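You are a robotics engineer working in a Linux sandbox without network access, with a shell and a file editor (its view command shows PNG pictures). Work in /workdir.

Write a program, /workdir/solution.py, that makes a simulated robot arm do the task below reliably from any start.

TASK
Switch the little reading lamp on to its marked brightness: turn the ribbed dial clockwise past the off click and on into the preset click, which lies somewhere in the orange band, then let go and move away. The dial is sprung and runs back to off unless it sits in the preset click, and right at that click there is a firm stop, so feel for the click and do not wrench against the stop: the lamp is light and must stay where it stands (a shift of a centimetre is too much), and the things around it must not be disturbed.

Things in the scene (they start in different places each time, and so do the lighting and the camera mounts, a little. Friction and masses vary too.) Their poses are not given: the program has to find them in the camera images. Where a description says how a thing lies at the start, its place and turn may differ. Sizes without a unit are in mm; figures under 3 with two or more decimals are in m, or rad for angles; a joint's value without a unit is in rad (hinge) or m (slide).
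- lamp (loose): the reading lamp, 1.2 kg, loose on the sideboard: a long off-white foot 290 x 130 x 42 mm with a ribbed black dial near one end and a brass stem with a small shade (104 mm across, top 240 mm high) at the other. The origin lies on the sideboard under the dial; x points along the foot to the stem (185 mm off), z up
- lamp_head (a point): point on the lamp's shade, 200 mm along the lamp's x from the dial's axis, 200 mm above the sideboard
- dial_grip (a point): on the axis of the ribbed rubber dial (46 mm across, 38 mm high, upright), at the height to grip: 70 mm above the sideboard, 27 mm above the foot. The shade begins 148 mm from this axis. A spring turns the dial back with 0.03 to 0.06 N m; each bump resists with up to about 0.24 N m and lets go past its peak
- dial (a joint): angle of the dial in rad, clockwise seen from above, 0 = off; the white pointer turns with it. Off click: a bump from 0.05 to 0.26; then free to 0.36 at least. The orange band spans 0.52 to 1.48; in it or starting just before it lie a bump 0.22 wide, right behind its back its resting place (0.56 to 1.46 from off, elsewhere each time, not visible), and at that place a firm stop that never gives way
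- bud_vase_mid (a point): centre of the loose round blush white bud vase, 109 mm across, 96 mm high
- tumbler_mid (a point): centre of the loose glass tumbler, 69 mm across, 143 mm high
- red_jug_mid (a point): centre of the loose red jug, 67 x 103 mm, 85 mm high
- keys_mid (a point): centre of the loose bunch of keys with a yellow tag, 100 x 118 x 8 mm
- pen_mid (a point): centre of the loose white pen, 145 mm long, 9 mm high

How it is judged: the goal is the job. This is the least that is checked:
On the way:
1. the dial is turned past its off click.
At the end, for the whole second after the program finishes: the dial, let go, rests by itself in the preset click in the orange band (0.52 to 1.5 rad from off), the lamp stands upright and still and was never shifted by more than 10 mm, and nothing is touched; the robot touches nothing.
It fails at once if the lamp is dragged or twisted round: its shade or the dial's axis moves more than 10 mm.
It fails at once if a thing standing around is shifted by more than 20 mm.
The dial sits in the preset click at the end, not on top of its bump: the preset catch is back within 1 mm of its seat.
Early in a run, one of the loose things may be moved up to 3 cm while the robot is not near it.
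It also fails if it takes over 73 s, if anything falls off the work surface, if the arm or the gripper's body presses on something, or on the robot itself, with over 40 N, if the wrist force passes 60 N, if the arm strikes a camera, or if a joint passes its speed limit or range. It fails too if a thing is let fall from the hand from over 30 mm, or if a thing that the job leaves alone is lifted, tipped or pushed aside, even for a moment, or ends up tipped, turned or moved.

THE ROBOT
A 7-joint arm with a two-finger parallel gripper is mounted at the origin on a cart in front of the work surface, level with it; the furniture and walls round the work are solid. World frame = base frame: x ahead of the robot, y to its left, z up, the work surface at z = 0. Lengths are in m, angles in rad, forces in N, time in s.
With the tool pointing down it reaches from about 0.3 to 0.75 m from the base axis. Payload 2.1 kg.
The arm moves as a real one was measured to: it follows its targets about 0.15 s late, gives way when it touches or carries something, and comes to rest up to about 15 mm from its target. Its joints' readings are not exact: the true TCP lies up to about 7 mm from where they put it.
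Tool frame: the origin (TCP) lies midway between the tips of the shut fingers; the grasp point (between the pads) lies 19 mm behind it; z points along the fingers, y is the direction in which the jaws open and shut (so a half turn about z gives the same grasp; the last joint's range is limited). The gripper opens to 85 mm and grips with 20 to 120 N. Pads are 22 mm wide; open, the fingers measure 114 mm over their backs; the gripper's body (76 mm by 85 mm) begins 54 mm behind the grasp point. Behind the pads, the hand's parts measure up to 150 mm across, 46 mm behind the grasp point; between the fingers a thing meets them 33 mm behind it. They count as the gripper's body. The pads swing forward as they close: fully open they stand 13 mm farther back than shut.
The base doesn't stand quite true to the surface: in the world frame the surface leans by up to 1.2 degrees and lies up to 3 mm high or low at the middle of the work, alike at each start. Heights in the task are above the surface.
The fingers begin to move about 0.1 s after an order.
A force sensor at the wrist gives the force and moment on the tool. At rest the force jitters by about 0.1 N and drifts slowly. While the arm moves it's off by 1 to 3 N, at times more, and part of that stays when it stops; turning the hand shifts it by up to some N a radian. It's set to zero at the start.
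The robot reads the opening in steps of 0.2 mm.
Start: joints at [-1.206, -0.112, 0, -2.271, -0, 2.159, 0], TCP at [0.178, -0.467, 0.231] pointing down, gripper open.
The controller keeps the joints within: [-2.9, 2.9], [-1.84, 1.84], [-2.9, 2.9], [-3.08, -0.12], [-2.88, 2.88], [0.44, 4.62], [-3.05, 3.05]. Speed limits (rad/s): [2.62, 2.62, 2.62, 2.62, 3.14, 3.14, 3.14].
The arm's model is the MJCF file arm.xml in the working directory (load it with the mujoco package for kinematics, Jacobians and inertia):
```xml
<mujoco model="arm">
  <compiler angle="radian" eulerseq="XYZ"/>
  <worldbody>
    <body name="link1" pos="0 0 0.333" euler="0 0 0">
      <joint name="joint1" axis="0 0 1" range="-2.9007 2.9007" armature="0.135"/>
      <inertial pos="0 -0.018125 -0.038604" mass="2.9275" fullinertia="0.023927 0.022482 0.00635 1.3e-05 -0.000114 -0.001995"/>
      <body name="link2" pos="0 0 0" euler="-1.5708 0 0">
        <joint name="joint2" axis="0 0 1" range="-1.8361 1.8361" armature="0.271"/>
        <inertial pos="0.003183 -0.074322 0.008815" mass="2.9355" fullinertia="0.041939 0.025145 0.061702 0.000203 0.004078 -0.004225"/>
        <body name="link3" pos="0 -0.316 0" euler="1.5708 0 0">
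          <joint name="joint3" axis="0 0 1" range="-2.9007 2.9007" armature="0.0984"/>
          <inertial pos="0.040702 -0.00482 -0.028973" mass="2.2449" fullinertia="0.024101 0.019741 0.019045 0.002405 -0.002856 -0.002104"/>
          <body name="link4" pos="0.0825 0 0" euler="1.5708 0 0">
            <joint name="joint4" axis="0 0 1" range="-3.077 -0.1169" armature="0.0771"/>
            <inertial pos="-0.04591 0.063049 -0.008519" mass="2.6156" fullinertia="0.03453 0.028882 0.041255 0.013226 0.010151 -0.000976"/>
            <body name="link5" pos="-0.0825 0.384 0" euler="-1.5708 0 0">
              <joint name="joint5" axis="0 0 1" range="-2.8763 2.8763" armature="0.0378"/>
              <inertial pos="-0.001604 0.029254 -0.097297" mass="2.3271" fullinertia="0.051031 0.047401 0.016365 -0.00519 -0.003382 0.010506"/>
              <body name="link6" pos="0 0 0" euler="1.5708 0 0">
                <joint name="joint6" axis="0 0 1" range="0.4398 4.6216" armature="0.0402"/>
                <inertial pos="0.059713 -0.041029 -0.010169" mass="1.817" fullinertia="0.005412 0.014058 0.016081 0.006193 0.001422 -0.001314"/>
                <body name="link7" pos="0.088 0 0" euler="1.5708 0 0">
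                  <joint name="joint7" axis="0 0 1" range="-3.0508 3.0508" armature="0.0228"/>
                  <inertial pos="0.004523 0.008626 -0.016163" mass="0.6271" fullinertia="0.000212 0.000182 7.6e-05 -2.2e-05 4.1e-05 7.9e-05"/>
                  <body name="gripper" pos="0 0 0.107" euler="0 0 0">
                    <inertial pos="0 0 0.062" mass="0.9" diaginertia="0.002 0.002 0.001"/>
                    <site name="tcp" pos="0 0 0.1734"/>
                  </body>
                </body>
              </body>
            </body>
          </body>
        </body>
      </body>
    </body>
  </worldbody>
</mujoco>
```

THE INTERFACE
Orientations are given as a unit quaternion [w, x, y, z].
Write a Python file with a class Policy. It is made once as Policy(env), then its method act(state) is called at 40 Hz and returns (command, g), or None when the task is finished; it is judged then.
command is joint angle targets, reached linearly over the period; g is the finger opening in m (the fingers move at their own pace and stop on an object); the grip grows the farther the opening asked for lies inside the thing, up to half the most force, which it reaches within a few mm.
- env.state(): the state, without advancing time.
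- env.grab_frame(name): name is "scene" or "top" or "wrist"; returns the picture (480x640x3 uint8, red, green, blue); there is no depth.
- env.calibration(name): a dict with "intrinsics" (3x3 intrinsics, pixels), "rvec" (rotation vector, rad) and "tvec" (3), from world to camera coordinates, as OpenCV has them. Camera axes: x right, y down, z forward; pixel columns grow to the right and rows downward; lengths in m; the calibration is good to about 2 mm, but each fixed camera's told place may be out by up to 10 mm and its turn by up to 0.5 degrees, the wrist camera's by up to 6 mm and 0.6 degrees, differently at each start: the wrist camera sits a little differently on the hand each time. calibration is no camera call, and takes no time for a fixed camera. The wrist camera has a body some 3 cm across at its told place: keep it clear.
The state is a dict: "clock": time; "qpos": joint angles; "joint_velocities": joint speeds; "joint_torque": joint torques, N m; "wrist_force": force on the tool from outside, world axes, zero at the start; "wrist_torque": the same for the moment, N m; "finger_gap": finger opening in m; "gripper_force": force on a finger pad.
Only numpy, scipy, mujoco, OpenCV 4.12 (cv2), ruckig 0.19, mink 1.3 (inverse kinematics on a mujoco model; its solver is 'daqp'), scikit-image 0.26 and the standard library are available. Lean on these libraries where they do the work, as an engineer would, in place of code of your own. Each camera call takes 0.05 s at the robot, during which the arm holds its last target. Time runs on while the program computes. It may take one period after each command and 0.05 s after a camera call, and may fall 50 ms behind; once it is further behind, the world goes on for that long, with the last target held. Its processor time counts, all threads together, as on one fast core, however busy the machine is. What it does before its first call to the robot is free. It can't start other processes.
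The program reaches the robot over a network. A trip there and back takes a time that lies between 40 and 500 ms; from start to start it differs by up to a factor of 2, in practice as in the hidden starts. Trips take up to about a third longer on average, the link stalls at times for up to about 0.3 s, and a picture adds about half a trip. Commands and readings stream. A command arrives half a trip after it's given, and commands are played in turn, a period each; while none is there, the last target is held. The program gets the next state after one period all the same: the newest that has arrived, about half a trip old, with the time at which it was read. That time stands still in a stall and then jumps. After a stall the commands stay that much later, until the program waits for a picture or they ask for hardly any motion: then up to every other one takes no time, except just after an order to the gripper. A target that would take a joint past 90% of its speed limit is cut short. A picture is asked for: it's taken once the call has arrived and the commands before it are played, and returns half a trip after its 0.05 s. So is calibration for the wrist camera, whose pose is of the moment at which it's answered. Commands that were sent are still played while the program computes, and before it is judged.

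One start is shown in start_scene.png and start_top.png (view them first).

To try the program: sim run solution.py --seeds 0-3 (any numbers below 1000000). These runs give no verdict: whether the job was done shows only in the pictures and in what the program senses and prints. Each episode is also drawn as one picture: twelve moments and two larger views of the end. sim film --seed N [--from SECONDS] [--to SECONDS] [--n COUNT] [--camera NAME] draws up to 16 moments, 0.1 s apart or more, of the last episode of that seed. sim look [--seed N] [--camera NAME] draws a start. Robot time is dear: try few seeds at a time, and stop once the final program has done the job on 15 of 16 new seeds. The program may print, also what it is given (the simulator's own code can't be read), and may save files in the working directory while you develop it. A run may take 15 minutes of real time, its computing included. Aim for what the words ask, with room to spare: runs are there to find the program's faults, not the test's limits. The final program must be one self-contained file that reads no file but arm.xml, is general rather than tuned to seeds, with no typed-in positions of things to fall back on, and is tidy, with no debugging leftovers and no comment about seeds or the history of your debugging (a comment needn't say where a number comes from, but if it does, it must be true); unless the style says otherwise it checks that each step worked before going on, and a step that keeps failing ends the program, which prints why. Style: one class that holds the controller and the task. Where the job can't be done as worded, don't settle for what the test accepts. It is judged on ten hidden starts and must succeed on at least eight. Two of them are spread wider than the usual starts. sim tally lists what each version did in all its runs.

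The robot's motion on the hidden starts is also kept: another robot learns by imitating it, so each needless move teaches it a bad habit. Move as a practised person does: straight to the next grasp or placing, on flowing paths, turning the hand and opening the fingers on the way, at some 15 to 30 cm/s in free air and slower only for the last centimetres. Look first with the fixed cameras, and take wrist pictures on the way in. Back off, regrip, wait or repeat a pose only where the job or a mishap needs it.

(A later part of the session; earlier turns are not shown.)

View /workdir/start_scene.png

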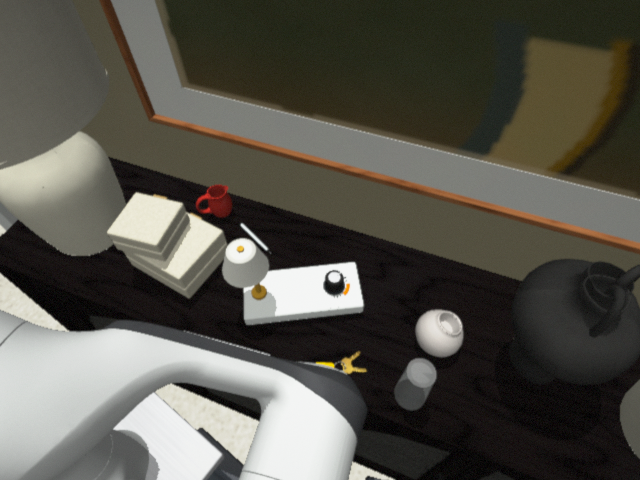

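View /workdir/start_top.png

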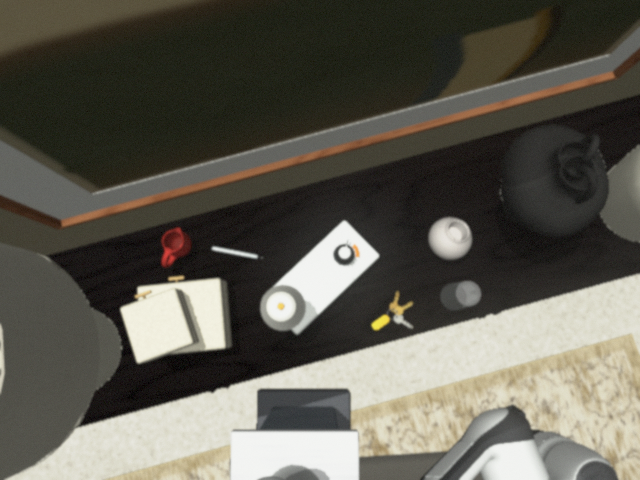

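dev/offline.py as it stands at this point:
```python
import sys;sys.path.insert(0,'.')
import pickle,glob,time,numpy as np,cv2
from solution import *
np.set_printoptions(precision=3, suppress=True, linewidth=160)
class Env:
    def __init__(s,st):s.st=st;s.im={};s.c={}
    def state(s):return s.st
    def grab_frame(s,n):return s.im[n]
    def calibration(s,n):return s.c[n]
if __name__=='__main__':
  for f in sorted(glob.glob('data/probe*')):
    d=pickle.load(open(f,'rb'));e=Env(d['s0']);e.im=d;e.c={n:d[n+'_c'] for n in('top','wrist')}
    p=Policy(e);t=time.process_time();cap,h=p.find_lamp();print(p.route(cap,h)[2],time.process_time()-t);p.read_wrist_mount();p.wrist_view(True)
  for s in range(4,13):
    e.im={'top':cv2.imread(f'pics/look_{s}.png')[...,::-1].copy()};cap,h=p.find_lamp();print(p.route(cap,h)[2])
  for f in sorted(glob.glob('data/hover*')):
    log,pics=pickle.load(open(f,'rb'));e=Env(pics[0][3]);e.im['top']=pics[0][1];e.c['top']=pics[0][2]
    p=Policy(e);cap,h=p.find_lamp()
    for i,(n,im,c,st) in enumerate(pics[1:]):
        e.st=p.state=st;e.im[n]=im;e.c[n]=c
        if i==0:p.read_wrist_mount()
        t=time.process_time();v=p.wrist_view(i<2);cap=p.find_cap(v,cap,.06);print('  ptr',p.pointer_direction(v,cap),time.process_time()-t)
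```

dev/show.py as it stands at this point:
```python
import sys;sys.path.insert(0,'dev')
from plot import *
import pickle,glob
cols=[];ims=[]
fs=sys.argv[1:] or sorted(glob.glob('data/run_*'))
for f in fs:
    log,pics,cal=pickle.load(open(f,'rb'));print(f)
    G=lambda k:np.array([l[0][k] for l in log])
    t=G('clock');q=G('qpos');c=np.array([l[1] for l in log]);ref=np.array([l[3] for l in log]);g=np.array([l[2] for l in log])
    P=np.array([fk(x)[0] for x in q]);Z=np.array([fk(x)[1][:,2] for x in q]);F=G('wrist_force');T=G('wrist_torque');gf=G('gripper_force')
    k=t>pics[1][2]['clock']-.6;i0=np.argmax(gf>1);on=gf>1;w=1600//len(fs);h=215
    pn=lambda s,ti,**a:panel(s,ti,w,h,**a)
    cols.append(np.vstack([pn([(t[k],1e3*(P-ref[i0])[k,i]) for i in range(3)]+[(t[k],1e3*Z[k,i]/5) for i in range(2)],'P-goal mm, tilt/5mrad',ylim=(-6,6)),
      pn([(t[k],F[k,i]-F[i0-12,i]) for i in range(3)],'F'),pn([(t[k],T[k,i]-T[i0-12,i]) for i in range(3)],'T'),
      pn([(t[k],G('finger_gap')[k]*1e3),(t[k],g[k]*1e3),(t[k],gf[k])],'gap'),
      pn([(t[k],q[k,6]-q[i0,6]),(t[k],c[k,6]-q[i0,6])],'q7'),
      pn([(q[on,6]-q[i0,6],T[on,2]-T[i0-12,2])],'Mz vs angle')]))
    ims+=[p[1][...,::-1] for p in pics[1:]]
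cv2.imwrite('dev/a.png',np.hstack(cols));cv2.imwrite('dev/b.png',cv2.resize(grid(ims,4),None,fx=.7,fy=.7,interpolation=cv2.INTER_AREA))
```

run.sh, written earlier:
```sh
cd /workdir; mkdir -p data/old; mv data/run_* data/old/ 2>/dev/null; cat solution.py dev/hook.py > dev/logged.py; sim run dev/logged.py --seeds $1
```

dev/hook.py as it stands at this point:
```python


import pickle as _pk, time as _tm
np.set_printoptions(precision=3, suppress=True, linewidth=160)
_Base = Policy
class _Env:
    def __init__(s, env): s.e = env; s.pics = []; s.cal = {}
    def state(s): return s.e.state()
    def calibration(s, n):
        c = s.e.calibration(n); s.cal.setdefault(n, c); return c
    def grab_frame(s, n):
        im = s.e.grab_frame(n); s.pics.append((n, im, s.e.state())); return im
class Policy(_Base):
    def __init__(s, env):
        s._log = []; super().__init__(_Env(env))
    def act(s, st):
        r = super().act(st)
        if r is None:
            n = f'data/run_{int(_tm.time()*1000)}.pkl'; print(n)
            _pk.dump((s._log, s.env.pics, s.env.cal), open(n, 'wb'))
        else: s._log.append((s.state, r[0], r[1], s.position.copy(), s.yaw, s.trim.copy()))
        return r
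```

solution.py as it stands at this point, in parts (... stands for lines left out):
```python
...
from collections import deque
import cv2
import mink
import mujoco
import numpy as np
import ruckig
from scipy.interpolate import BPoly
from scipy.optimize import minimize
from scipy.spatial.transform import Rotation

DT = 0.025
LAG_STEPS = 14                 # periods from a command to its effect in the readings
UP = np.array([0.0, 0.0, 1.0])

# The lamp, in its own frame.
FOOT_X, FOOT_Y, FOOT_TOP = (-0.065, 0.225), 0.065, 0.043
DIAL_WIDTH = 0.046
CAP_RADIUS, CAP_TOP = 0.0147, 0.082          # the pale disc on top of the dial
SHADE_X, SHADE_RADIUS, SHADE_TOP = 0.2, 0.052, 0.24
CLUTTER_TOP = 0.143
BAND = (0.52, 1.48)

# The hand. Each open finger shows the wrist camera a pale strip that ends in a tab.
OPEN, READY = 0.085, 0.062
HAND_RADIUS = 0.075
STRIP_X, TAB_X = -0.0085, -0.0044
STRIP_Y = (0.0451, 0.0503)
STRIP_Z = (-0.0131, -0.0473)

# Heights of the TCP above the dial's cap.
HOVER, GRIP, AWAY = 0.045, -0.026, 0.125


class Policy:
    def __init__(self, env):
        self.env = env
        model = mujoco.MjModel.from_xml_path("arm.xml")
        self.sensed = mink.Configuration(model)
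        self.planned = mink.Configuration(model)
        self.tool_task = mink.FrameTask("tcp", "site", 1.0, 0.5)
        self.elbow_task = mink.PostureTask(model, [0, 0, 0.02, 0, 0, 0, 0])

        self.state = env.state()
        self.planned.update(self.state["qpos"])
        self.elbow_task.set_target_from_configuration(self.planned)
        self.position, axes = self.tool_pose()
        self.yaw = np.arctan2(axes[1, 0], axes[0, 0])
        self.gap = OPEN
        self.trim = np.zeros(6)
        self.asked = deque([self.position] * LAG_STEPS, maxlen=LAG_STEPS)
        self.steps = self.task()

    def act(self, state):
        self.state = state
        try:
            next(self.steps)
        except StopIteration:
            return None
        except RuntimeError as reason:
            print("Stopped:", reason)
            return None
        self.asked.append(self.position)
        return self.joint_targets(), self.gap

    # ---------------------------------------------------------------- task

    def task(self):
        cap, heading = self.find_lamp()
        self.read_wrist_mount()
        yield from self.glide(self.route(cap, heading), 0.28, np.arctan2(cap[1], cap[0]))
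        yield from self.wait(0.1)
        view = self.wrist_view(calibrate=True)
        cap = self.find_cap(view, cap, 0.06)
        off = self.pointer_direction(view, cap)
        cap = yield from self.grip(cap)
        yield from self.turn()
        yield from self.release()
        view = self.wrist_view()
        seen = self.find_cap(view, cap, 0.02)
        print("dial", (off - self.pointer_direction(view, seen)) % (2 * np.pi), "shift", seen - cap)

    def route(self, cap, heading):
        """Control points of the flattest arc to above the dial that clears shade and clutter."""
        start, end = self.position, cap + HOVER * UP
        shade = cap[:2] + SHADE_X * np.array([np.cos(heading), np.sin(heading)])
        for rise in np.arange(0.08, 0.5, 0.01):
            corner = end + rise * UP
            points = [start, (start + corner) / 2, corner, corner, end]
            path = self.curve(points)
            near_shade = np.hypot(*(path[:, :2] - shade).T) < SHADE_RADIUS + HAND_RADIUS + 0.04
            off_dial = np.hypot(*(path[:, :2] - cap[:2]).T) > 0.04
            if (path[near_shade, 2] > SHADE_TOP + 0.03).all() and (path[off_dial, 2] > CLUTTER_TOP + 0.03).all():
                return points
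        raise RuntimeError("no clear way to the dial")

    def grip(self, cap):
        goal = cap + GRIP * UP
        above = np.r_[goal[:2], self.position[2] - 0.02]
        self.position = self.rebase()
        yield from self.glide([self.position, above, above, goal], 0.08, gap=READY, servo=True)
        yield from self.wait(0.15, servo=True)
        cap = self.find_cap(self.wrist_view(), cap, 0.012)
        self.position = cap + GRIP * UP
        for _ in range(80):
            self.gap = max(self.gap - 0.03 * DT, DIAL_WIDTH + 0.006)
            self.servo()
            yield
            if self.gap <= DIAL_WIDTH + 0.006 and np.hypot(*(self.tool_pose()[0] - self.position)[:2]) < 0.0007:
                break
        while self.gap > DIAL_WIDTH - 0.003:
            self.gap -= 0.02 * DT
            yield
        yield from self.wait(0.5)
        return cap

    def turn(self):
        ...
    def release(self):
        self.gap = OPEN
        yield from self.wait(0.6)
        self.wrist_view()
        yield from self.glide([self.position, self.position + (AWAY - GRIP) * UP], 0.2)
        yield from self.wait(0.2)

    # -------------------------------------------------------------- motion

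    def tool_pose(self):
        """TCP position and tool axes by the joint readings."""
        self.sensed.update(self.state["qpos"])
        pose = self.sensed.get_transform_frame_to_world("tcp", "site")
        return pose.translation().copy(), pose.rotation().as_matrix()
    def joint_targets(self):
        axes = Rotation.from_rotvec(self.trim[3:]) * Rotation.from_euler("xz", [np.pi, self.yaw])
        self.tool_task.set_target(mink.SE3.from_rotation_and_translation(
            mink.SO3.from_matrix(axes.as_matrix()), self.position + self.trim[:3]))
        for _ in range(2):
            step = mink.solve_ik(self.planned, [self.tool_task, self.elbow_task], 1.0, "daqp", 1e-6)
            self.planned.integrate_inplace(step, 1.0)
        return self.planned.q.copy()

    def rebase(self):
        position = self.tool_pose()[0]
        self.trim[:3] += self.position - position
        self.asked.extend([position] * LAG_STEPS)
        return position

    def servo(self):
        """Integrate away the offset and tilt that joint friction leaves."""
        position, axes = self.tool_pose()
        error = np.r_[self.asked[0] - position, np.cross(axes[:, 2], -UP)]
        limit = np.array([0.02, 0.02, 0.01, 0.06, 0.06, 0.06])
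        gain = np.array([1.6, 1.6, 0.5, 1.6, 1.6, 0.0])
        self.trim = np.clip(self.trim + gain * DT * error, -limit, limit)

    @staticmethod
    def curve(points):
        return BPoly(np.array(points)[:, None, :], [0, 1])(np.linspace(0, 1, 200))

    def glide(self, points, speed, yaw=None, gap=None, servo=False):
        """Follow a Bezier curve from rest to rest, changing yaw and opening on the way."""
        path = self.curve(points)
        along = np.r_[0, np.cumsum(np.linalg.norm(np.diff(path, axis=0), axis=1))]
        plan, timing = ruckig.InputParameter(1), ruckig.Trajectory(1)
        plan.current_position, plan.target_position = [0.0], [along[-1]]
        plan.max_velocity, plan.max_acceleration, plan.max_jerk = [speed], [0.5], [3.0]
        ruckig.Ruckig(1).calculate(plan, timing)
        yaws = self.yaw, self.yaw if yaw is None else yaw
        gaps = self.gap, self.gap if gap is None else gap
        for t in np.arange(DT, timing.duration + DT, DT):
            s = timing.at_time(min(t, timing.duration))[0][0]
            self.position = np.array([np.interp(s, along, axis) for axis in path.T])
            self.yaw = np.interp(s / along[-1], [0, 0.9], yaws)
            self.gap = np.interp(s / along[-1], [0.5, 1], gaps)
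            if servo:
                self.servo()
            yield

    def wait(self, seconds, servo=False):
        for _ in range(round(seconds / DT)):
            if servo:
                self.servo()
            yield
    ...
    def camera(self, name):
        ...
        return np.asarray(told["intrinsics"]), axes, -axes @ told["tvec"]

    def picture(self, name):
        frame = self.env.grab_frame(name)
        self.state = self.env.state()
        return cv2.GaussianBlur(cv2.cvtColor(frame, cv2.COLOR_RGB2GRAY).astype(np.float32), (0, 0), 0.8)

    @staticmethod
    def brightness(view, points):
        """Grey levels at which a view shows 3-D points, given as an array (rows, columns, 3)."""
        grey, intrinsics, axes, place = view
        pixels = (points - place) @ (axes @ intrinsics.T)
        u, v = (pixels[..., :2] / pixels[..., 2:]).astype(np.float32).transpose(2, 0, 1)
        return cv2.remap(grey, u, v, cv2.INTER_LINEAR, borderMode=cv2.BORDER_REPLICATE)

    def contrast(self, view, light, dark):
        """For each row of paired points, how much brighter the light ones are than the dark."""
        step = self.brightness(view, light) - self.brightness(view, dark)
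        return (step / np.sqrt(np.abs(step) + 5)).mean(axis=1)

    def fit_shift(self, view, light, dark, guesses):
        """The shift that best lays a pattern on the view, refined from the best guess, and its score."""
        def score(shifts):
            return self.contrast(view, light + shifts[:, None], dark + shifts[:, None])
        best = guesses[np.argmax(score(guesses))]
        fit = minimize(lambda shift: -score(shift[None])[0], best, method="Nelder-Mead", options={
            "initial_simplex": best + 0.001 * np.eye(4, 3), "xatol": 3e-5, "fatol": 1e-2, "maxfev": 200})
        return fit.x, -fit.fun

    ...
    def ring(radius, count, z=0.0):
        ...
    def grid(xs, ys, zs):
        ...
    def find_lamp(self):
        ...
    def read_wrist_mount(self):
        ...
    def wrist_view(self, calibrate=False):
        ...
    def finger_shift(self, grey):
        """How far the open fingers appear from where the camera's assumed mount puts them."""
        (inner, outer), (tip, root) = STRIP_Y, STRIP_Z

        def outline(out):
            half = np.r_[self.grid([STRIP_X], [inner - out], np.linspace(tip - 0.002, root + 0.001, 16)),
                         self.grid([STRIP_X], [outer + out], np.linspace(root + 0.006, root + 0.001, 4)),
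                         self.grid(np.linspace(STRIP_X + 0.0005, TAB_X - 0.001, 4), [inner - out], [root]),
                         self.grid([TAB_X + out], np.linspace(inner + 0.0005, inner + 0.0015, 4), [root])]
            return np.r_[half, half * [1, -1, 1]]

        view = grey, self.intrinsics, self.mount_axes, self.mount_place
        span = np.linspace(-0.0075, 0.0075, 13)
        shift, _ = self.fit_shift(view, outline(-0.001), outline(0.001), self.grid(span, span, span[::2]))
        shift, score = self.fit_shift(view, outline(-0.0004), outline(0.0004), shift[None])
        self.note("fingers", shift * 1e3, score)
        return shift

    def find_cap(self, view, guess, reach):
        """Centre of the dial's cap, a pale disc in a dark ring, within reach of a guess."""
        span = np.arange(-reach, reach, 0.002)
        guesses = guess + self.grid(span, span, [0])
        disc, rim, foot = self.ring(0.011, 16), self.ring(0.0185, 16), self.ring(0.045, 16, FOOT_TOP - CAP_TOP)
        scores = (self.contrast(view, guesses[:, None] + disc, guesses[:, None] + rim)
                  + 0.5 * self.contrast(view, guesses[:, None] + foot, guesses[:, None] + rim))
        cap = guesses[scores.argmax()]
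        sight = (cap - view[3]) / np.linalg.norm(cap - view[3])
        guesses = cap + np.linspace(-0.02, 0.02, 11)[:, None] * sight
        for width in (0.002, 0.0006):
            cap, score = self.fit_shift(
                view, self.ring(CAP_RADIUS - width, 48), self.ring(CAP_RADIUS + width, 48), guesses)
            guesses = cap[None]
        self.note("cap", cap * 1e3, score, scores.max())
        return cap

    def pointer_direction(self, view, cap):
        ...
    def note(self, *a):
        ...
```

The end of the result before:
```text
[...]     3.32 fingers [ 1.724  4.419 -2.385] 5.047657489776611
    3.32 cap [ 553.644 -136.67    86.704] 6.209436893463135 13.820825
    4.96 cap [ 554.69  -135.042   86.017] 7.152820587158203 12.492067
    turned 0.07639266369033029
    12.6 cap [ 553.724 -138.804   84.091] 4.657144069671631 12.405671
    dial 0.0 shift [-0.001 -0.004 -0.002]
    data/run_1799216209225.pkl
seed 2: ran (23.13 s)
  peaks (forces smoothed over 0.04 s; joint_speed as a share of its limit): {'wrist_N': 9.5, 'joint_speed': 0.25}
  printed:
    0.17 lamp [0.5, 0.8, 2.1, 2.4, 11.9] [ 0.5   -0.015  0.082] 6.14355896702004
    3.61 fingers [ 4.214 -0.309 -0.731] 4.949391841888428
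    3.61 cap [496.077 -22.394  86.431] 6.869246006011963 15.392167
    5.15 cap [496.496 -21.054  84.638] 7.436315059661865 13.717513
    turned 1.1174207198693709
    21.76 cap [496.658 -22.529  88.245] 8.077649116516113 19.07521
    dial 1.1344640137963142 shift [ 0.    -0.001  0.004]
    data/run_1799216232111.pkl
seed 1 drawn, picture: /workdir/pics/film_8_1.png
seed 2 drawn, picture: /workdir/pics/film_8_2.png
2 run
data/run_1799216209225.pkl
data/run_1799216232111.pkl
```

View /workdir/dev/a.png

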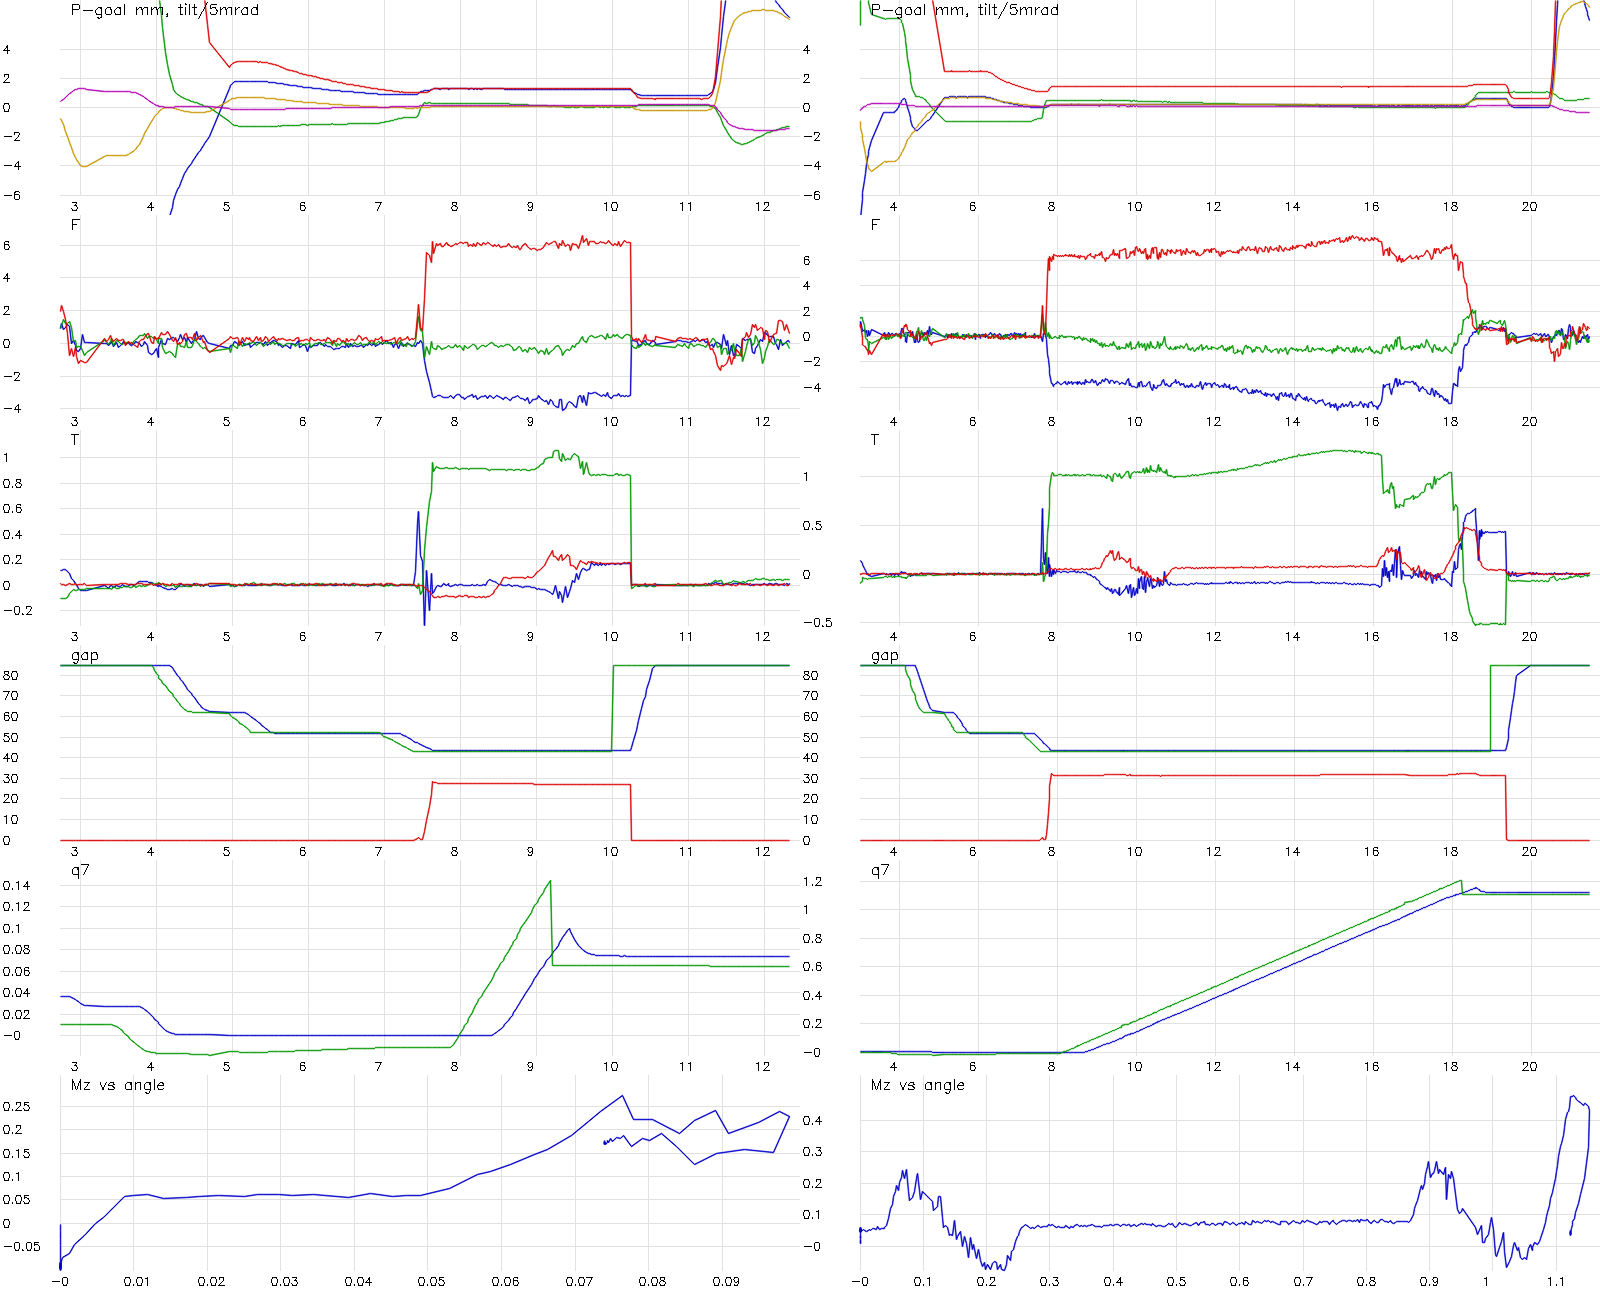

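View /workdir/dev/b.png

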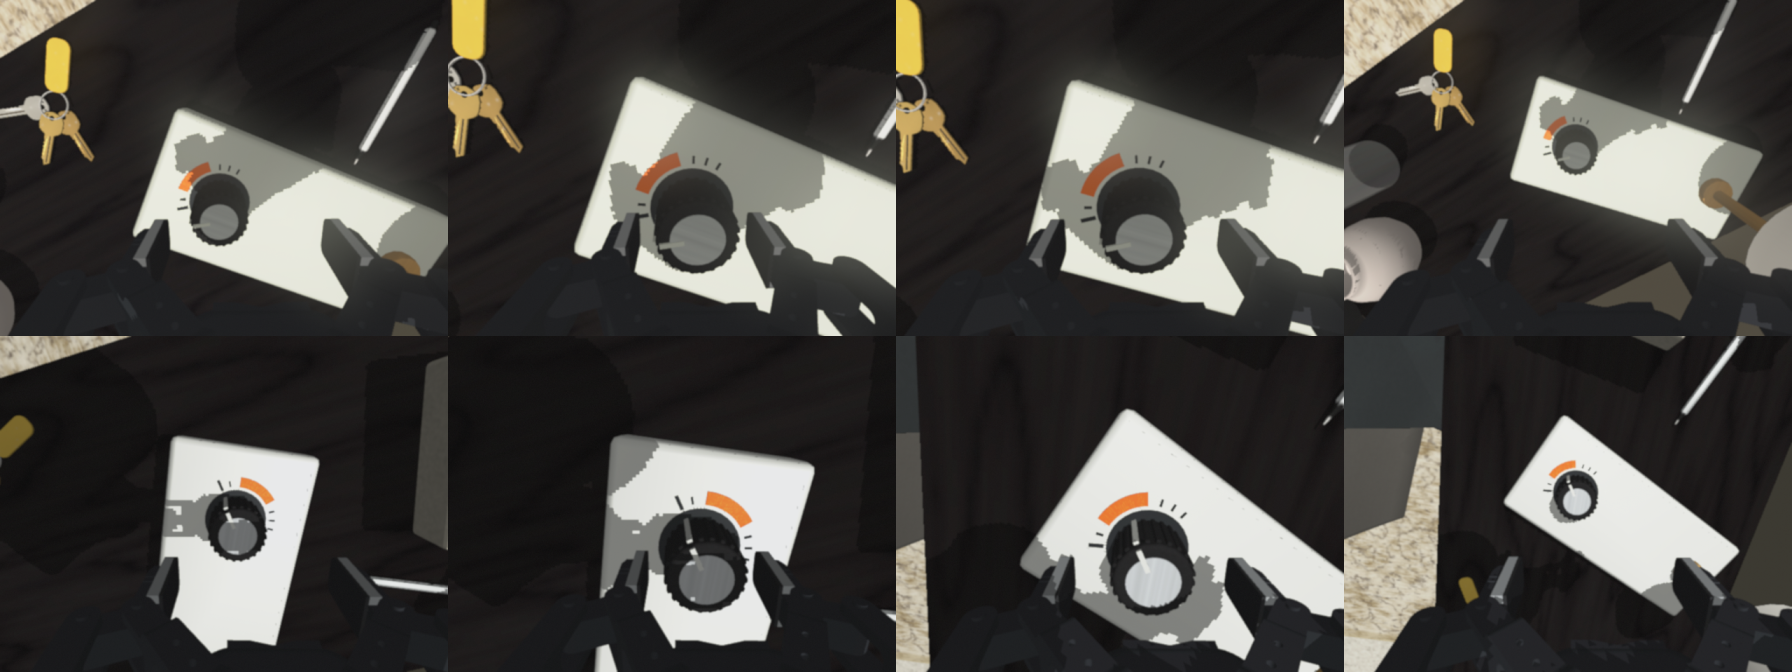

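```bash
cd /workdir; cat > dev/measure.py <<'E'
"""Offline: lamp pose from the foot's edges, skirt and cap in every wrist picture."""
import sys;sys.path[:0]=['dev','.']
from offline import *
from scipy.optimize import least_squares
from scipy.ndimage import map_coordinates
Policy.note=lambda *a:None
def fit(view,cap,h):
    g,K,A,o=view
    L=[];N=[]
    for x in np.linspace(-.05,.2,50):
        for s in(-1,1):L.append((x,s*.065,.041));N.append((0,s,0))
    for y in np.linspace(-.05,.05,25):L.append((-.065,y,.041));N.append((-1,0,0))
    L=np.array(L);N=np.array(N,float)
    def pr(X):p=(X-o)@(A@K.T);return p[:,:2]/p[:,2:]
    def W(v,X):return (X-[0,0,.082])@Rotation.from_euler('z',v[0]).as_matrix().T+cap+[v[1],v[2],v[3]]
    v=np.array([h,0,0,0.])
    for rng in(14,5,3):
        a=pr(W(v,L));n=pr(W(v,L+N*.001))-a;n/=np.linalg.norm(n,axis=1)[:,None]
        ts=np.arange(-rng,rng+.01,.2);S=a[:,None]+ts[None,:,None]*n[:,None]
        I=map_coordinates(g,[S[...,1],S[...,0]],order=1,mode='nearest');d=-np.gradient(I,axis=1)*5;k=d.argmax(1)
        ok=(d.max(1)>12)&(a[:,1]<300)&(a[:,1]>8)&(a[:,0]>8)&(a[:,0]<632)|((d.max(1)>12)&(a[:,1]<420)&(np.abs(a[:,0]-362)<70))
        E=S[np.arange(len(L)),k]
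        r=least_squares(lambda v:np.r_[((pr(W(v,L))-E)*n).sum(1)[ok],v[1:]/.004],v,loss='cauchy',f_scale=.5,x_scale=[.01,.001,.001,.001]);v=r.x
    return v,ok.sum()
for f in sys.argv[1:] or sorted(glob.glob('data/run_*')):
    log,pics,cal=pickle.load(open(f,'rb'));e=Env(pics[0][2]);e.im['top']=pics[0][1];e.c=cal
    p=Policy(e);cap,h=p.find_lamp();p.read_wrist_mount();print(f)
    for i,(n,im,st) in enumerate(pics[1:]):
        e.st=st;e.im[n]=im;v=p.wrist_view(i==0);cap=p.find_cap(v,cap,.06);x,k=fit(v,cap,h);h=x[0]
        if i==0:h0=h;c0=cap;p0=p.pointer_direction(v,cap)
        print(f"  t={st['clock']:.1f} cap",(cap-c0)*1e3,'foot',x[1:]*1e3,f'twist {1e3*(h-h0):.1f} mrad n={k} dial {(p0-p.pointer_direction(v,cap)+1)%6.283-1:.2f}', 'off',round((p0-h)%6.283,2))
E
python dev/measure.py
```

```text
data/run_1799216209225.pkl
  t=3.3 cap [0. 0. 0.] foot [-0.302  0.735 -1.609] twist 0.0 mrad n=85 dial 0.00 off 3.72
  t=5.0 cap [ 1.046  1.627 -0.687] foot [ 1.235 -0.207 -1.833] twist 16.5 mrad n=59 dial 0.00 off 3.71
  t=10.8 cap [-0.174  2.055 -1.9  ] foot [ 1.039 -0.066 -1.642] twist 17.9 mrad n=58 dial 0.00 off 3.71
  t=12.6 cap [-0.356 -2.121 -1.183] foot [ 0.991 -0.764 -4.214] twist 14.3 mrad n=109 dial 0.00 off 3.71
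data/run_1799216232111.pkl
  t=3.6 cap [0. 0. 0.] foot [ 0.888 -0.185 -6.381] twist 0.0 mrad n=76 dial 0.00 off 3.69
  t=5.2 cap [ 0.419  1.341 -1.793] foot [-0.381  0.033 -4.761] twist -1.9 mrad n=47 dial 0.00 off 3.69
  t=20.0 cap [ 0.129  2.777 -1.706] foot [ 1.174 -0.865 -2.957] twist -37.0 mrad n=56 dial 1.12 off 3.73
  t=21.8 cap [ 0.549 -0.057  2.132] foot [ 1.679 -1.459 -6.649] twist -44.2 mrad n=119 dial 1.13 off 3.74
```

```bash
cd /workdir; python - <<'E'
s=open('solution.py').read()
a=s.index("    def task(self):");b=s.index("    def route(")
s=s[:a]+'''    def task(self):
        cap, heading = self.find_lamp()
        self.read_wrist_mount()
        yaw = np.arctan2(cap[1], cap[0])
        yield from self.glide(self.route(cap, heading), 0.28, yaw)
        yield from self.wait(0.1)
        view = self.wrist_view(calibrate=True)
        cap = self.find_cap(view, cap, 0.06)
        off, angle = self.pointer_direction(view, cap), 0.0

        for _ in range(ATTEMPTS):
            try:
                cap = yield from self.reach(cap, yaw)
                unloaded = yield from self.grip()
                yield from self.turn(angle, unloaded)
            except StepFailed as reason:
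                print("Letting go:", reason)
            yield from self.withdraw(cap)
            view = self.wrist_view()
            cap = self.find_cap(view, cap, 0.03)
            angle = (off - self.pointer_direction(view, cap) + np.pi) % (2 * np.pi) - np.pi
            if BAND[0] - 0.03 < angle < BAND[1] + 0.05:
                print(f"Done: the dial rests by itself {angle:.2f} rad from off.")
                return
            print(f"The dial is at {angle:.2f} rad, outside the orange band.")
        raise StepFailed(f"the dial did not stay in its click in {ATTEMPTS} attempts")

'''+s[b:]
a=s.index("    def grip(self, cap):");b=s.index("    # -------------------------------------------------------------- motion")
s=s[:a]+'''    def reach(self, cap, yaw):
        """Lower the fingers round the dial and aim at its axis; returns the cap as last seen."""
        start, goal = self.rebase(), cap + GRIP * UP
        above = np.r_[goal[:2], start[2] - 0.015]
        unloaded = self.state["wrist_force"]
        for _ in self.glide([start, above, above, goal], 0.08, yaw, READY):
            if np.linalg.norm(self.state["wrist_force"] - unloaded) > 8:
                raise StepFailed("the fingers met something on the way down")
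            self.servo()
            yield
        yield from self.wait(0.15, self.servo)
        cap = self.find_cap(self.wrist_view(), cap, 0.012)
        self.position = cap + GRIP * UP
        return cap

    def grip(self):
        """Centre while narrowing, then close gently; returns the wrench read before contact."""
        near, readings = DIAL_WIDTH + 0.005, deque(maxlen=10)
        for _ in range(round(3.0 / DT)):
            self.gap = max(self.gap - 0.03 * DT, near)
            readings.append(self.wrench())
            self.servo()
            yield
            if self.gap == near and np.hypot(*(self.tool_pose()[0] - self.position)[:2]) < 0.002:
                break
        else:
            raise StepFailed("the hand did not settle on the dial's axis")
        for _ in range(round(2.0 / DT)):
            self.gap = max(self.gap - 0.025 * DT, SHUT)
            yield
            if self.state["gripper_force"] > 12 and abs(self.state["finger_gap"] - DIAL_WIDTH) < 0.005:
                return np.mean(readings, axis=0)
        raise StepFailed("the fingers did not take hold of the dial")

    def turn(self, start, unloaded):
        """Turn clockwise from the dial angle `start` until the stop behind the preset bump is felt.

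        The stop lies a bump's width beyond the last angle at which the dial ran freely. Up to
        there the hand may be sent briskly, however late the readings are; beyond, it only creeps.
        """
        yaw, joint = self.yaw, self.state["qpos"][6]
        wound = joint - self.planned.q[6]
        sent, speed = start - wound, 0.0
        free_until, spring, clicked = FIRST_BUMP, 0.06, False
        felt = []
        for _ in range(round(15.0 / DT)):
            angle = start + self.state["qpos"][6] - joint
            load = self.wrench() - unloaded
            felt.append((angle, load[5]))
            torque = np.median([entry[1] for entry in felt[-3:]])
            if not clicked and (level := self.free_running(felt)) is not None:
                free_until, spring = max(free_until, angle), level
            clicked = clicked or (angle > free_until + 0.08 and torque < spring - 0.05)
            seated = clicked and angle > free_until + BUMP - 0.04 and torque > spring + 0.04
            if seated or torque > JAMMED or angle > BAND[1] + 0.1:
                break
            speed = min(np.clip((free_until + BUMP - sent) / 0.12, CREEP, TURN), speed + 2.0 * DT)
            sent += speed * DT
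            self.yaw = yaw - (sent - start + wound)
            self.comply(load[:3])
            yield
        self.yaw = yaw - (angle - start + wound)
        self.note("turn", angle, free_until, spring, torque, sent)
        if not seated:
            raise StepFailed(f"no click was felt; the turn ended at {angle:.2f} rad and {torque:.2f} N m")

    @staticmethod
    def free_running(felt):
        """The spring's torque if it alone was felt, without a gap, over the last stretch; else None."""
        angles, torques = np.array(felt).T
        first = np.flatnonzero(angles <= angles[-1] - 0.06)
        if len(first) == 0:
            return None
        angles, torques = angles[first[-1]:], torques[first[-1]:]
        if np.diff(angles).max() < 0.045 and np.ptp(torques) < 0.05 and 0.01 < torques.mean() < 0.14:
            return torques.mean()
        return None

    def withdraw(self, cap):
        """Let go and rise clear of the lamp."""
        self.gap = OPEN
        for _ in range(round(1.5 / DT)):
            yield
            if self.state["finger_gap"] > DIAL_WIDTH + 0.004:
                break
        else:
            raise StepFailed("the fingers did not open")
        for _ in self.glide([self.position, np.r_[self.position[:2], cap[2] + AWAY]], 0.2):
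            self.trim *= 0.85
            yield
        yield from self.wait(0.1)

'''+s[b:]
s=s.replace("RuntimeError","StepFailed").replace("class Policy:\n",'''class StepFailed(Exception):
    """A step did not do what it should."""


class Policy:
''')
s=s.replace("LAG_STEPS = 14 ","LAG_STEPS = 16 ")
s=s.replace("BAND = (0.52, 1.48)\n",'''BAND = (0.52, 1.48)
FIRST_BUMP, BUMP = 0.34, 0.22                # earliest start and width of the preset bump
''').replace("OPEN, READY = 0.085, 0.062","OPEN, READY, SHUT = 0.085, 0.062, 0.043")
s=s.replace("HOVER, GRIP, AWAY = 0.045, -0.026, 0.125\n",'''HOVER, GRIP, AWAY = 0.045, -0.026, 0.125

TURN, CREEP = 0.4, 0.035       # rad/s
JAMMED = 0.38                  # N m, more than any bump
PRESS = 8.0                    # N, holds the lamp down while its dial is turned
ATTEMPTS = 3
''')
s=s.replace("gap=None, servo=False):","gap=None):").replace('''            if servo:
                self.servo()
            yield

    def wait(self, seconds, servo=False):
        for _ in range(round(seconds / DT)):
            if servo:
                self.servo()
''','''            yield

    def wait(self, seconds, meanwhile=None):
        for _ in range(round(seconds / DT)):
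            if meanwhile:
                meanwhile()
''')
s=s.replace('''    def rebase(self):
''','''    def wrench(self):
        return np.r_[self.state["wrist_force"], self.state["wrist_torque"]]

    def rebase(self):
        """Take the place the hand really is at as the reference, without moving the command."""
''')
s=s.replace('''    @staticmethod
    def curve(''','''    def comply(self, force):
        """Give way to sideways force, so the lamp is not dragged, and bear down lightly."""
        excess = force - PRESS * UP
        excess -= np.clip(excess, -1.0, 1.0)
        self.give = np.clip(self.give + 0.001 * DT * excess, -0.006, 0.006)

    @staticmethod
    def curve(''')
s=s.replace("        self.trim = np.zeros(6)\n","        self.trim = np.zeros(6)\n        self.give = np.zeros(3)\n").replace("self.position + self.trim[:3]))","self.position + self.trim[:3] + self.give))").replace("            self.trim *= 0.85\n","            self.trim *= 0.85\n            self.give *= 0.85\n")
s=s.replace('''        self.note("fingers", shift * 1e3, score)
''','''        self.note("fingers", shift * 1e3, score)
        if score < 2.5:
            raise StepFailed("the wrist camera cannot make out the fingers")
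''').replace('''        self.note("cap", cap * 1e3, score, scores.max())
''','''        self.note("cap", cap * 1e3, score, scores.max())
        if score < 2.5 or abs(cap[2] - CAP_TOP) > 0.025:
            raise StepFailed("the wrist camera does not show the dial")
''')
open('solution.py','w').write(s)
h=open('dev/hook.py').read()
h=h.replace("s.trim.copy()))","s.trim.copy(), s.give.copy()))")
h+='''    def withdraw(s, cap):
        s.gap = OPEN
        yield from s.wait(0.7)
        s.wrist_view()
        yield from super().withdraw(cap)
'''
open('dev/hook.py','w').write(h)
E
bash dev/run.sh 0-2; python dev/show.py; python dev/measure.py
```

View /workdir/dev/a.png

```text
seed 0: ran (13.37 s)
  peaks (forces smoothed over 0.04 s; joint_speed as a share of its limit): {'wrist_N': 7.03, 'joint_speed': 0.24}
  printed:
    0.17 lamp [0.3, 0.5, 0.6, 3.0, 11.2] [ 0.641 -0.207  0.082] 1.6406094968746698
    3.47 fingers [ 2.621 -1.772 -2.977] 5.529869079589844
    3.47 cap [ 637.918 -215.181   89.314] 7.198571681976318 15.085431
    4.97 cap [ 637.832 -212.911   86.465] 8.045395851135254 13.822793
    9.38 turn 0.7826480644810593 0.5631918548636712 0.057728242386602346 0.10504164881369997 0.8239419268952859
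    12.02 cap [ 634.499 -216.558   88.882] 7.455618381500244 16.813534
    Done: the dial rests by itself 0.79 rad from off.
    data/run_1799216484017.pkl
seed 1: ran (13.62 s)
  peaks (forces smoothed over 0.04 s; joint_speed as a share of its limit): {'wrist_N': 9.96, 'joint_speed': 0.23}
  printed:
    0.17 lamp [0.1, 0.4, 0.5, 0.7, 11.7] [ 0.542 -0.117  0.082] 0.9424777960769379
    3.32 fingers [ 1.724  4.419 -2.385] 5.047657489776611
    3.32 cap [ 553.644 -136.67    86.704] 6.209436893463135 13.820825
    4.96 cap [ 554.548 -134.99    86.778] 7.117909908294678 12.497536
    9.66 turn 0.8577497204485983 0.6327623131750704 0.0674665657495827 0.10785790873072916 0.8983933981931475
    12.28 cap [ 551.792 -138.964   86.739] 7.6093292236328125 16.72751
    Done: the dial rests by itself 0.86 rad from off.
    data/run_1799216484804.pkl
seed 2: ran (24.43 s)
  peaks (forces smoothed over 0.04 s; joint_speed as a share of its limit): {'wrist_N': 8.97, 'joint_speed': 0.25}
  printed:
    0.17 lamp [0.5, 0.8, 2.1, 2.4, 11.9] [ 0.5   -0.015  0.082] 6.14355896702004
    3.61 fingers [ 4.214 -0.309 -0.731] 4.949391841888428
    3.61 cap [496.077 -22.394  86.431] 6.869246006011963 15.392167
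    5.15 cap [480.462 -22.765 104.51 ] 3.053509473800659 13.833435
    Letting go: the fingers did not take hold of the dial
    11.22 cap [494.308 -26.065  88.197] 7.797491073608398 18.983639
    The dial is at 0.00 rad, outside the orange band.
    14.07 cap [496.096 -22.134  84.822] 7.216381072998047 13.680518
    20.3 turn 1.090637089028676 0.8763351946684714 0.06544573583160235 0.10584933934145446 1.1337589927472136
    23.07 cap [494.754 -24.429  89.871] 8.102864265441895 19.35662
    Done: the dial rests by itself 1.08 rad from off.
    data/run_1799216510179.pkl
seed 0 drawn, picture: /workdir/pics/film_11_0.png
seed 1 drawn, picture: /workdir/pics/film_11_1.png
seed 2 drawn, picture: /workdir/pics/film_11_2.png
3 run
data/run_1799216484017.pkl
data/run_1799216484804.pkl
data/run_1799216510179.pkl
data/run_1799216484017.pkl
  t=3.5 cap [0. 0. 0.] foot [-0.43  -0.612 -2.421] twist 0.0 mrad n=94 dial 0.00 off 3.7
  t=5.0 cap [-0.085  2.27  -2.849] foot [-1.21   0.414 -0.127] twist 1.5 mrad n=54 dial -0.02 off 3.7
  t=10.3 cap [-1.15   2.784 -2.729] foot [ 0.473 -4.239 -5.475] twist -1.2 mrad n=50 dial 0.77 off 3.7
  t=12.0 cap [-3.639 -1.195  0.726] foot [ 0.726 -3.017 -8.626] twist 2.2 mrad n=117 dial 0.79 off 3.7
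data/run_1799216484804.pkl
  t=3.3 cap [0. 0. 0.] foot [-0.302  0.735 -1.609] twist 0.0 mrad n=85 dial 0.00 off 3.72
  t=5.0 cap [0.904 1.68  0.073] foot [ 1.707 -0.229 -2.396] twist 17.8 mrad n=59 dial 0.00 off 3.71
  t=10.6 cap [-0.809  1.705 -1.544] foot [ 1.021  1.246 -0.886] twist 19.9 mrad n=49 dial 0.86 off 3.7
  t=12.3 cap [-1.845 -2.31  -0.162] foot [ 0.566 -1.394 -5.724] twist 16.3 mrad n=125 dial 0.86 off 3.71
data/run_1799216510179.pkl
  t=3.6 cap [0. 0. 0.] foot [ 0.888 -0.185 -6.381] twist 0.0 mrad n=76 dial 0.00 off 3.69
  t=5.2 cap [-15.615  -0.371  18.079] foot [0. 0. 0.] twist 0.0 mrad n=0 dial -0.07 off 3.69
  t=9.5 cap [-0.404 -0.176 -1.298] foot [-2.156  0.521 -5.635] twist 5.0 mrad n=44 dial -0.02 off 3.69
  t=11.2 cap [-1.801 -3.752  1.818] foot [ 2.1   -0.289 -8.467] twist 2.4 mrad n=102 dial 0.00 off 3.69
  t=14.1 cap [-0.041  0.234 -1.504] foot [-0.399  0.212 -5.114] twist 5.2 mrad n=47 dial 0.00 off 3.69
  t=21.4 cap [-0.859  0.532 -1.489] foot [ 1.265 -0.908 -3.163] twist 4.8 mrad n=52 dial 1.08 off 3.69
  t=23.1 cap [-1.137 -2.237  2.606] foot [ 1.794 -1.671 -7.277] twist -2.9 mrad n=118 dial 1.08 off 3.69
```

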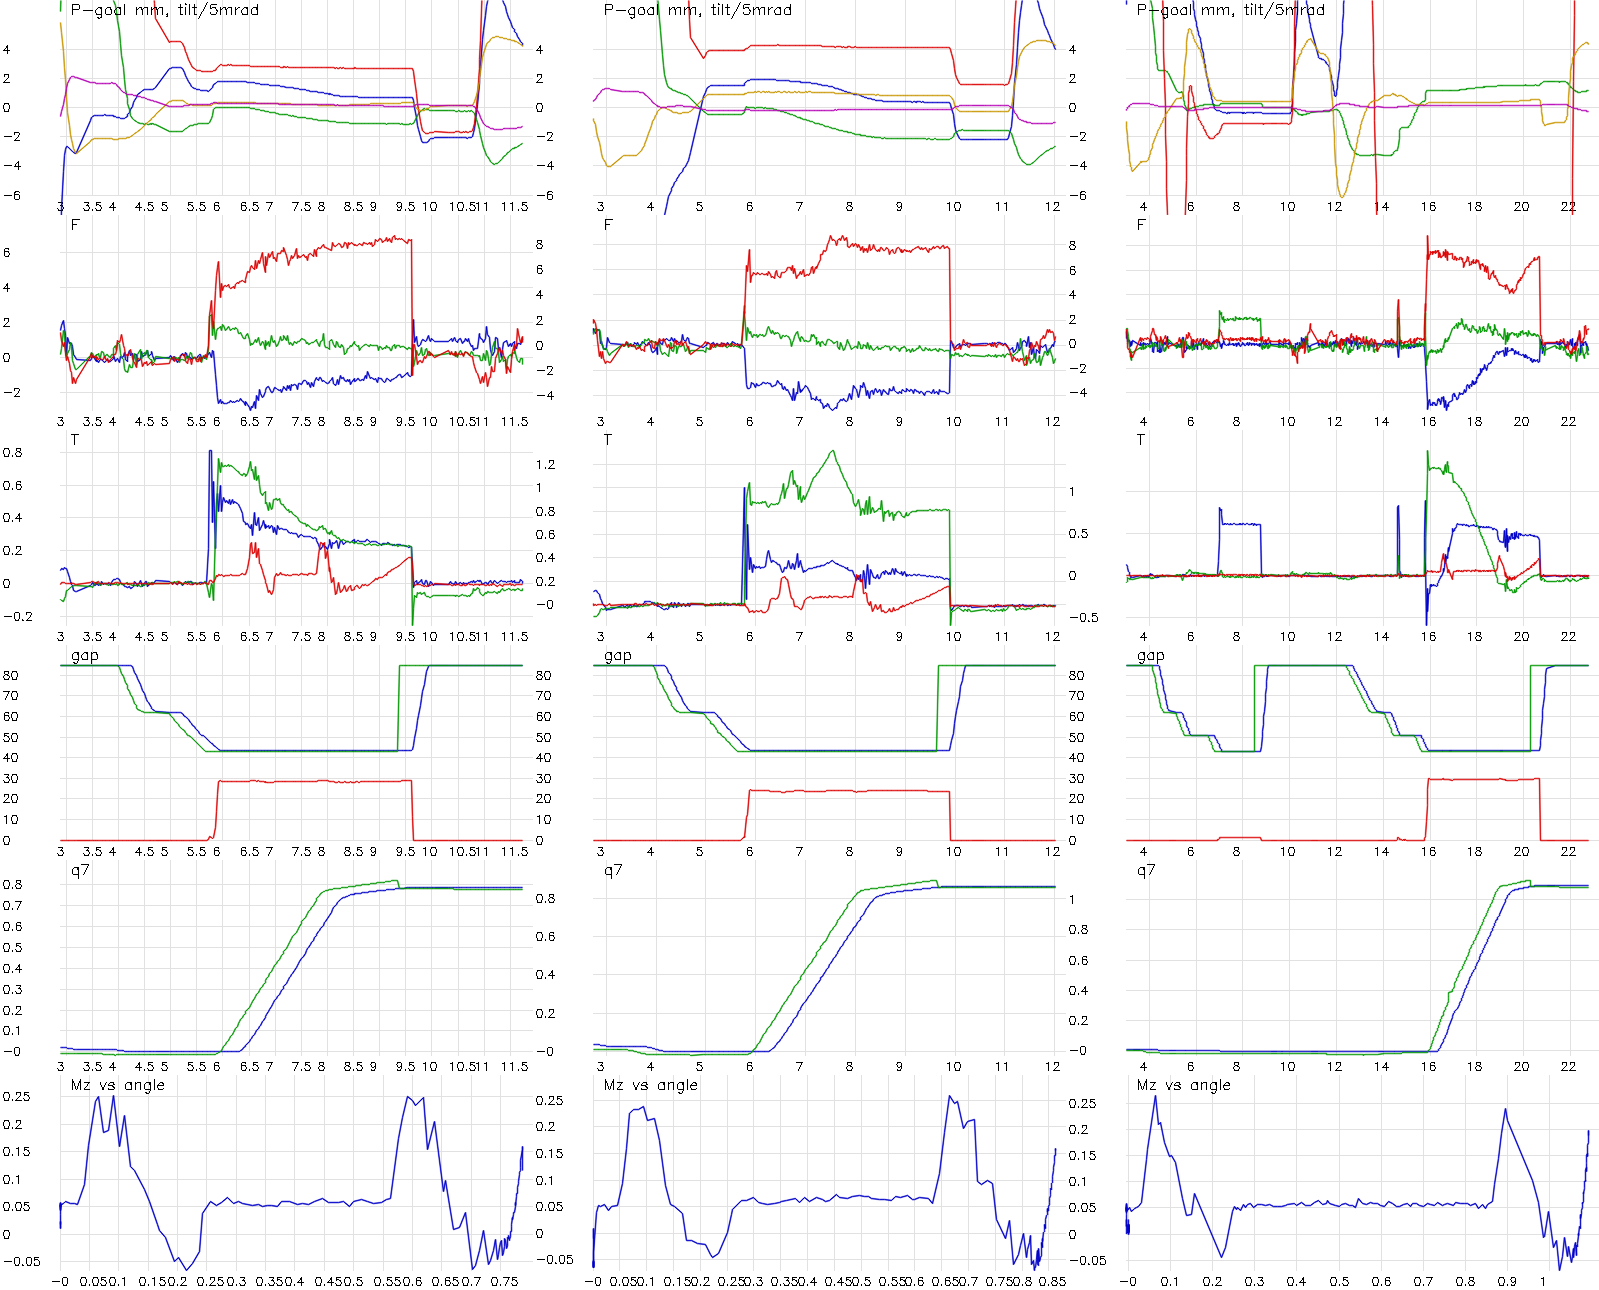

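```bash
cd /workdir; python - <<'E'
s=open('solution.py').read()
a=s.index("        cap = guesses[scores.argmax()]");b=s.index('        self.note("cap"')
s=s[:a]+'''        rough = guesses[scores.argmax()]
        sight = (rough - view[3]) / (rough - view[3])[2]
        span = np.linspace(-0.005, 0.005, 11)
        guesses = rough + self.grid(span, span, np.linspace(-0.015, 0.015, 11)) @ np.r_[np.eye(2, 3), [sight]]
        cap, score = self.fit_shift(
            view, lambda out: self.ring(CAP_RADIUS + out, 48), guesses)
'''+s[b:]
s=s.replace("self.fit_shift(\n            view, lambda","self.fit_shift(view, lambda")
a=s.index("    def fit_shift(");b=s.index("    @staticmethod\n    def ring(")
s=s[:a]+'''    def fit_shift(self, view, outline, guesses):
        """The shift that best lays a pale shape's outline on the view, and the contrast it reaches.

        outline(out) gives points that lie `out` outside the shape's edge.
        """
        def score(shifts, light, dark):
            return self.contrast(view, light + shifts[:, None], dark + shifts[:, None])

        best = guesses[np.argmax(score(guesses, outline(-0.001), outline(0.001)))]
        for width in (0.001, 0.0005):
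            edge = outline(-width), outline(width)
            fit = minimize(lambda shift: -score(shift[None], *edge)[0], best, method="Nelder-Mead", options={
                "initial_simplex": best + width * np.eye(4, 3), "xatol": 3e-5, "fatol": 1e-2, "maxfev": 200})
            best = fit.x
        return best, -fit.fun

'''+s[b:]
s=s.replace('''        shift, _ = self.fit_shift(view, outline(-0.001), outline(0.001), self.grid(span, span, span[::2]))
        shift, score = self.fit_shift(view, outline(-0.0004), outline(0.0004), shift[None])
''','''        shift, score = self.fit_shift(view, outline, self.grid(span, span, span[::2]))
''').replace("span = np.linspace(-0.0075, 0.0075, 13)","span = np.linspace(-0.0096, 0.0096, 17)")
s=s.replace("(free_until + BUMP - sent)","(free_until + BUMP + WRIST_SLACK - sent)").replace("JAMMED = 0.38 ","WRIST_SLACK = 0.015            # rad by which friction keeps the last joint short of its target\nJAMMED = 0.38 ")
open('solution.py','w').write(s)
E
cat > dev/stress.py <<'E'
import sys;sys.path[:0]=['dev','.']
from offline import *
N=[]
Policy.note=lambda s,*a:N.append(a)
rng=np.random.default_rng(0)
def spoil(im):
    x=(im/255.)**rng.uniform(.8,1.3)*255*rng.uniform(.55,1.25)+rng.normal(0,4,im.shape);return np.clip(x,0,255).astype(np.uint8)
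for f in sorted(glob.glob('data/run_*')+glob.glob('data/old/run_*')):
    log,pics,cal=pickle.load(open(f,'rb'));e=Env(pics[0][2]);e.im['top']=pics[0][1];e.c=cal
    p=Policy(e);cap,h=p.find_lamp();p.read_wrist_mount();m0=p.mount_place.copy();out=[]
    e.st=pics[1][2];S=[]
    for k in range(8):
        p.mount_place=m0+(k>0)*rng.uniform(-.002,.002,3);e.im['wrist']=spoil(pics[1][1]) if k else pics[1][1];t=time.process_time();p.wrist_view(True);t=time.process_time()-t;S.append(np.r_[p.mount_place*1e3,N[-1][2]])
    S=np.array(S);print(f[-10:],'mount',S[0,:3]-m0*1e3,'dev %.2f minscore %.1f cpu %.3f'%(np.abs(S-S[0])[:,:3].max(),S[:,3].min(),t));p.mount_place=S[0,:3]/1e3
    for i,(n,im,st) in enumerate(pics[1:]):
        e.st=st;e.im[n]=im;v=p.wrist_view();t=time.process_time();cap=p.find_cap(v,cap,.06);t=time.process_time()-t;sc=N[-1][2];p0=p.pointer_direction(v,cap);C=[]
        for k in range(10):
            e.im[n]=spoil(im);v=p.wrist_view();r=.06 if i==0 else .012
            try:c=p.find_cap(v,cap+rng.uniform(-1,1,3)*[r*.8,r*.8,.01 if i==0 else .005],r);C.append(np.r_[np.abs(c-cap).max()*1e3,-N[-1][2],abs(p.pointer_direction(v,c)-p0)])
            except StepFailed:C.append([99,0,0])
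        print('     score %.1f cpu %.3f'%(sc,t),np.max(C,0))
E
python dev/stress.py
```

```text
209225.pkl mount [-1.77  -4.422  2.407] dev 0.05 minscore 5.0 cpu 0.019
     score 5.7 cpu 0.018 [ 0.717 -4.633  0.   ]
     score 6.7 cpu 0.022 [ 0.267 -4.932  0.   ]
     score 6.7 cpu 0.015 [ 0.438 -5.102  0.   ]
     score 4.2 cpu 0.016 [ 1.299 -3.085  0.017]
232111.pkl mount [-4.235  0.333  0.704] dev 0.08 minscore 4.1 cpu 0.019
     score 6.3 cpu 0.018 [ 0.937 -4.99   0.   ]
     score 6.9 cpu 0.019 [ 0.397 -5.136  0.   ]
     score 9.6 cpu 0.020 [ 0.502 -7.421  0.   ]
     score 7.4 cpu 0.020 [ 3.685 -5.289  0.017]
484017.pkl mount [-2.628  1.79   2.934] dev 0.11 minscore 4.9 cpu 0.018
     score 6.6 cpu 0.018 [ 0.576 -5.15   0.017]
     score 7.5 cpu 0.017 [ 0.579 -5.717  0.   ]
     score 7.7 cpu 0.017 [ 0.428 -6.652  0.   ]
     score 6.8 cpu 0.020 [ 2.273 -5.02   0.   ]
484804.pkl mount [-1.77  -4.422  2.407] dev 7.68 minscore 4.5 cpu 0.022
     score 5.7 cpu 0.017 [ 0.848 -4.054  0.   ]
     score 6.6 cpu 0.017 [ 0.4   -5.1    0.017]
     score 6.7 cpu 0.021 [ 0.302 -4.795  0.017]
     score 7.0 cpu 0.016 [ 2.71  -5.345  0.   ]
510179.pkl mount [-4.235  0.333  0.704] dev 0.05 minscore 4.5 cpu 0.014
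     score 6.3 cpu 0.014 [ 1.092 -4.597  0.   ]
     score 6.9 cpu 0.015 [ 0.488 -5.229  0.   ]
     score 8.1 cpu 0.014 [ 0.644 -6.255  0.017]
     score 7.1 cpu 0.014 [ 1.69  -5.239  0.   ]
     score 6.7 cpu 0.018 [ 0.327 -5.046  0.017]
     score 8.8 cpu 0.021 [ 0.407 -6.822  0.   ]
     score 7.4 cpu 0.020 [ 2.359 -5.825  0.   ]
```

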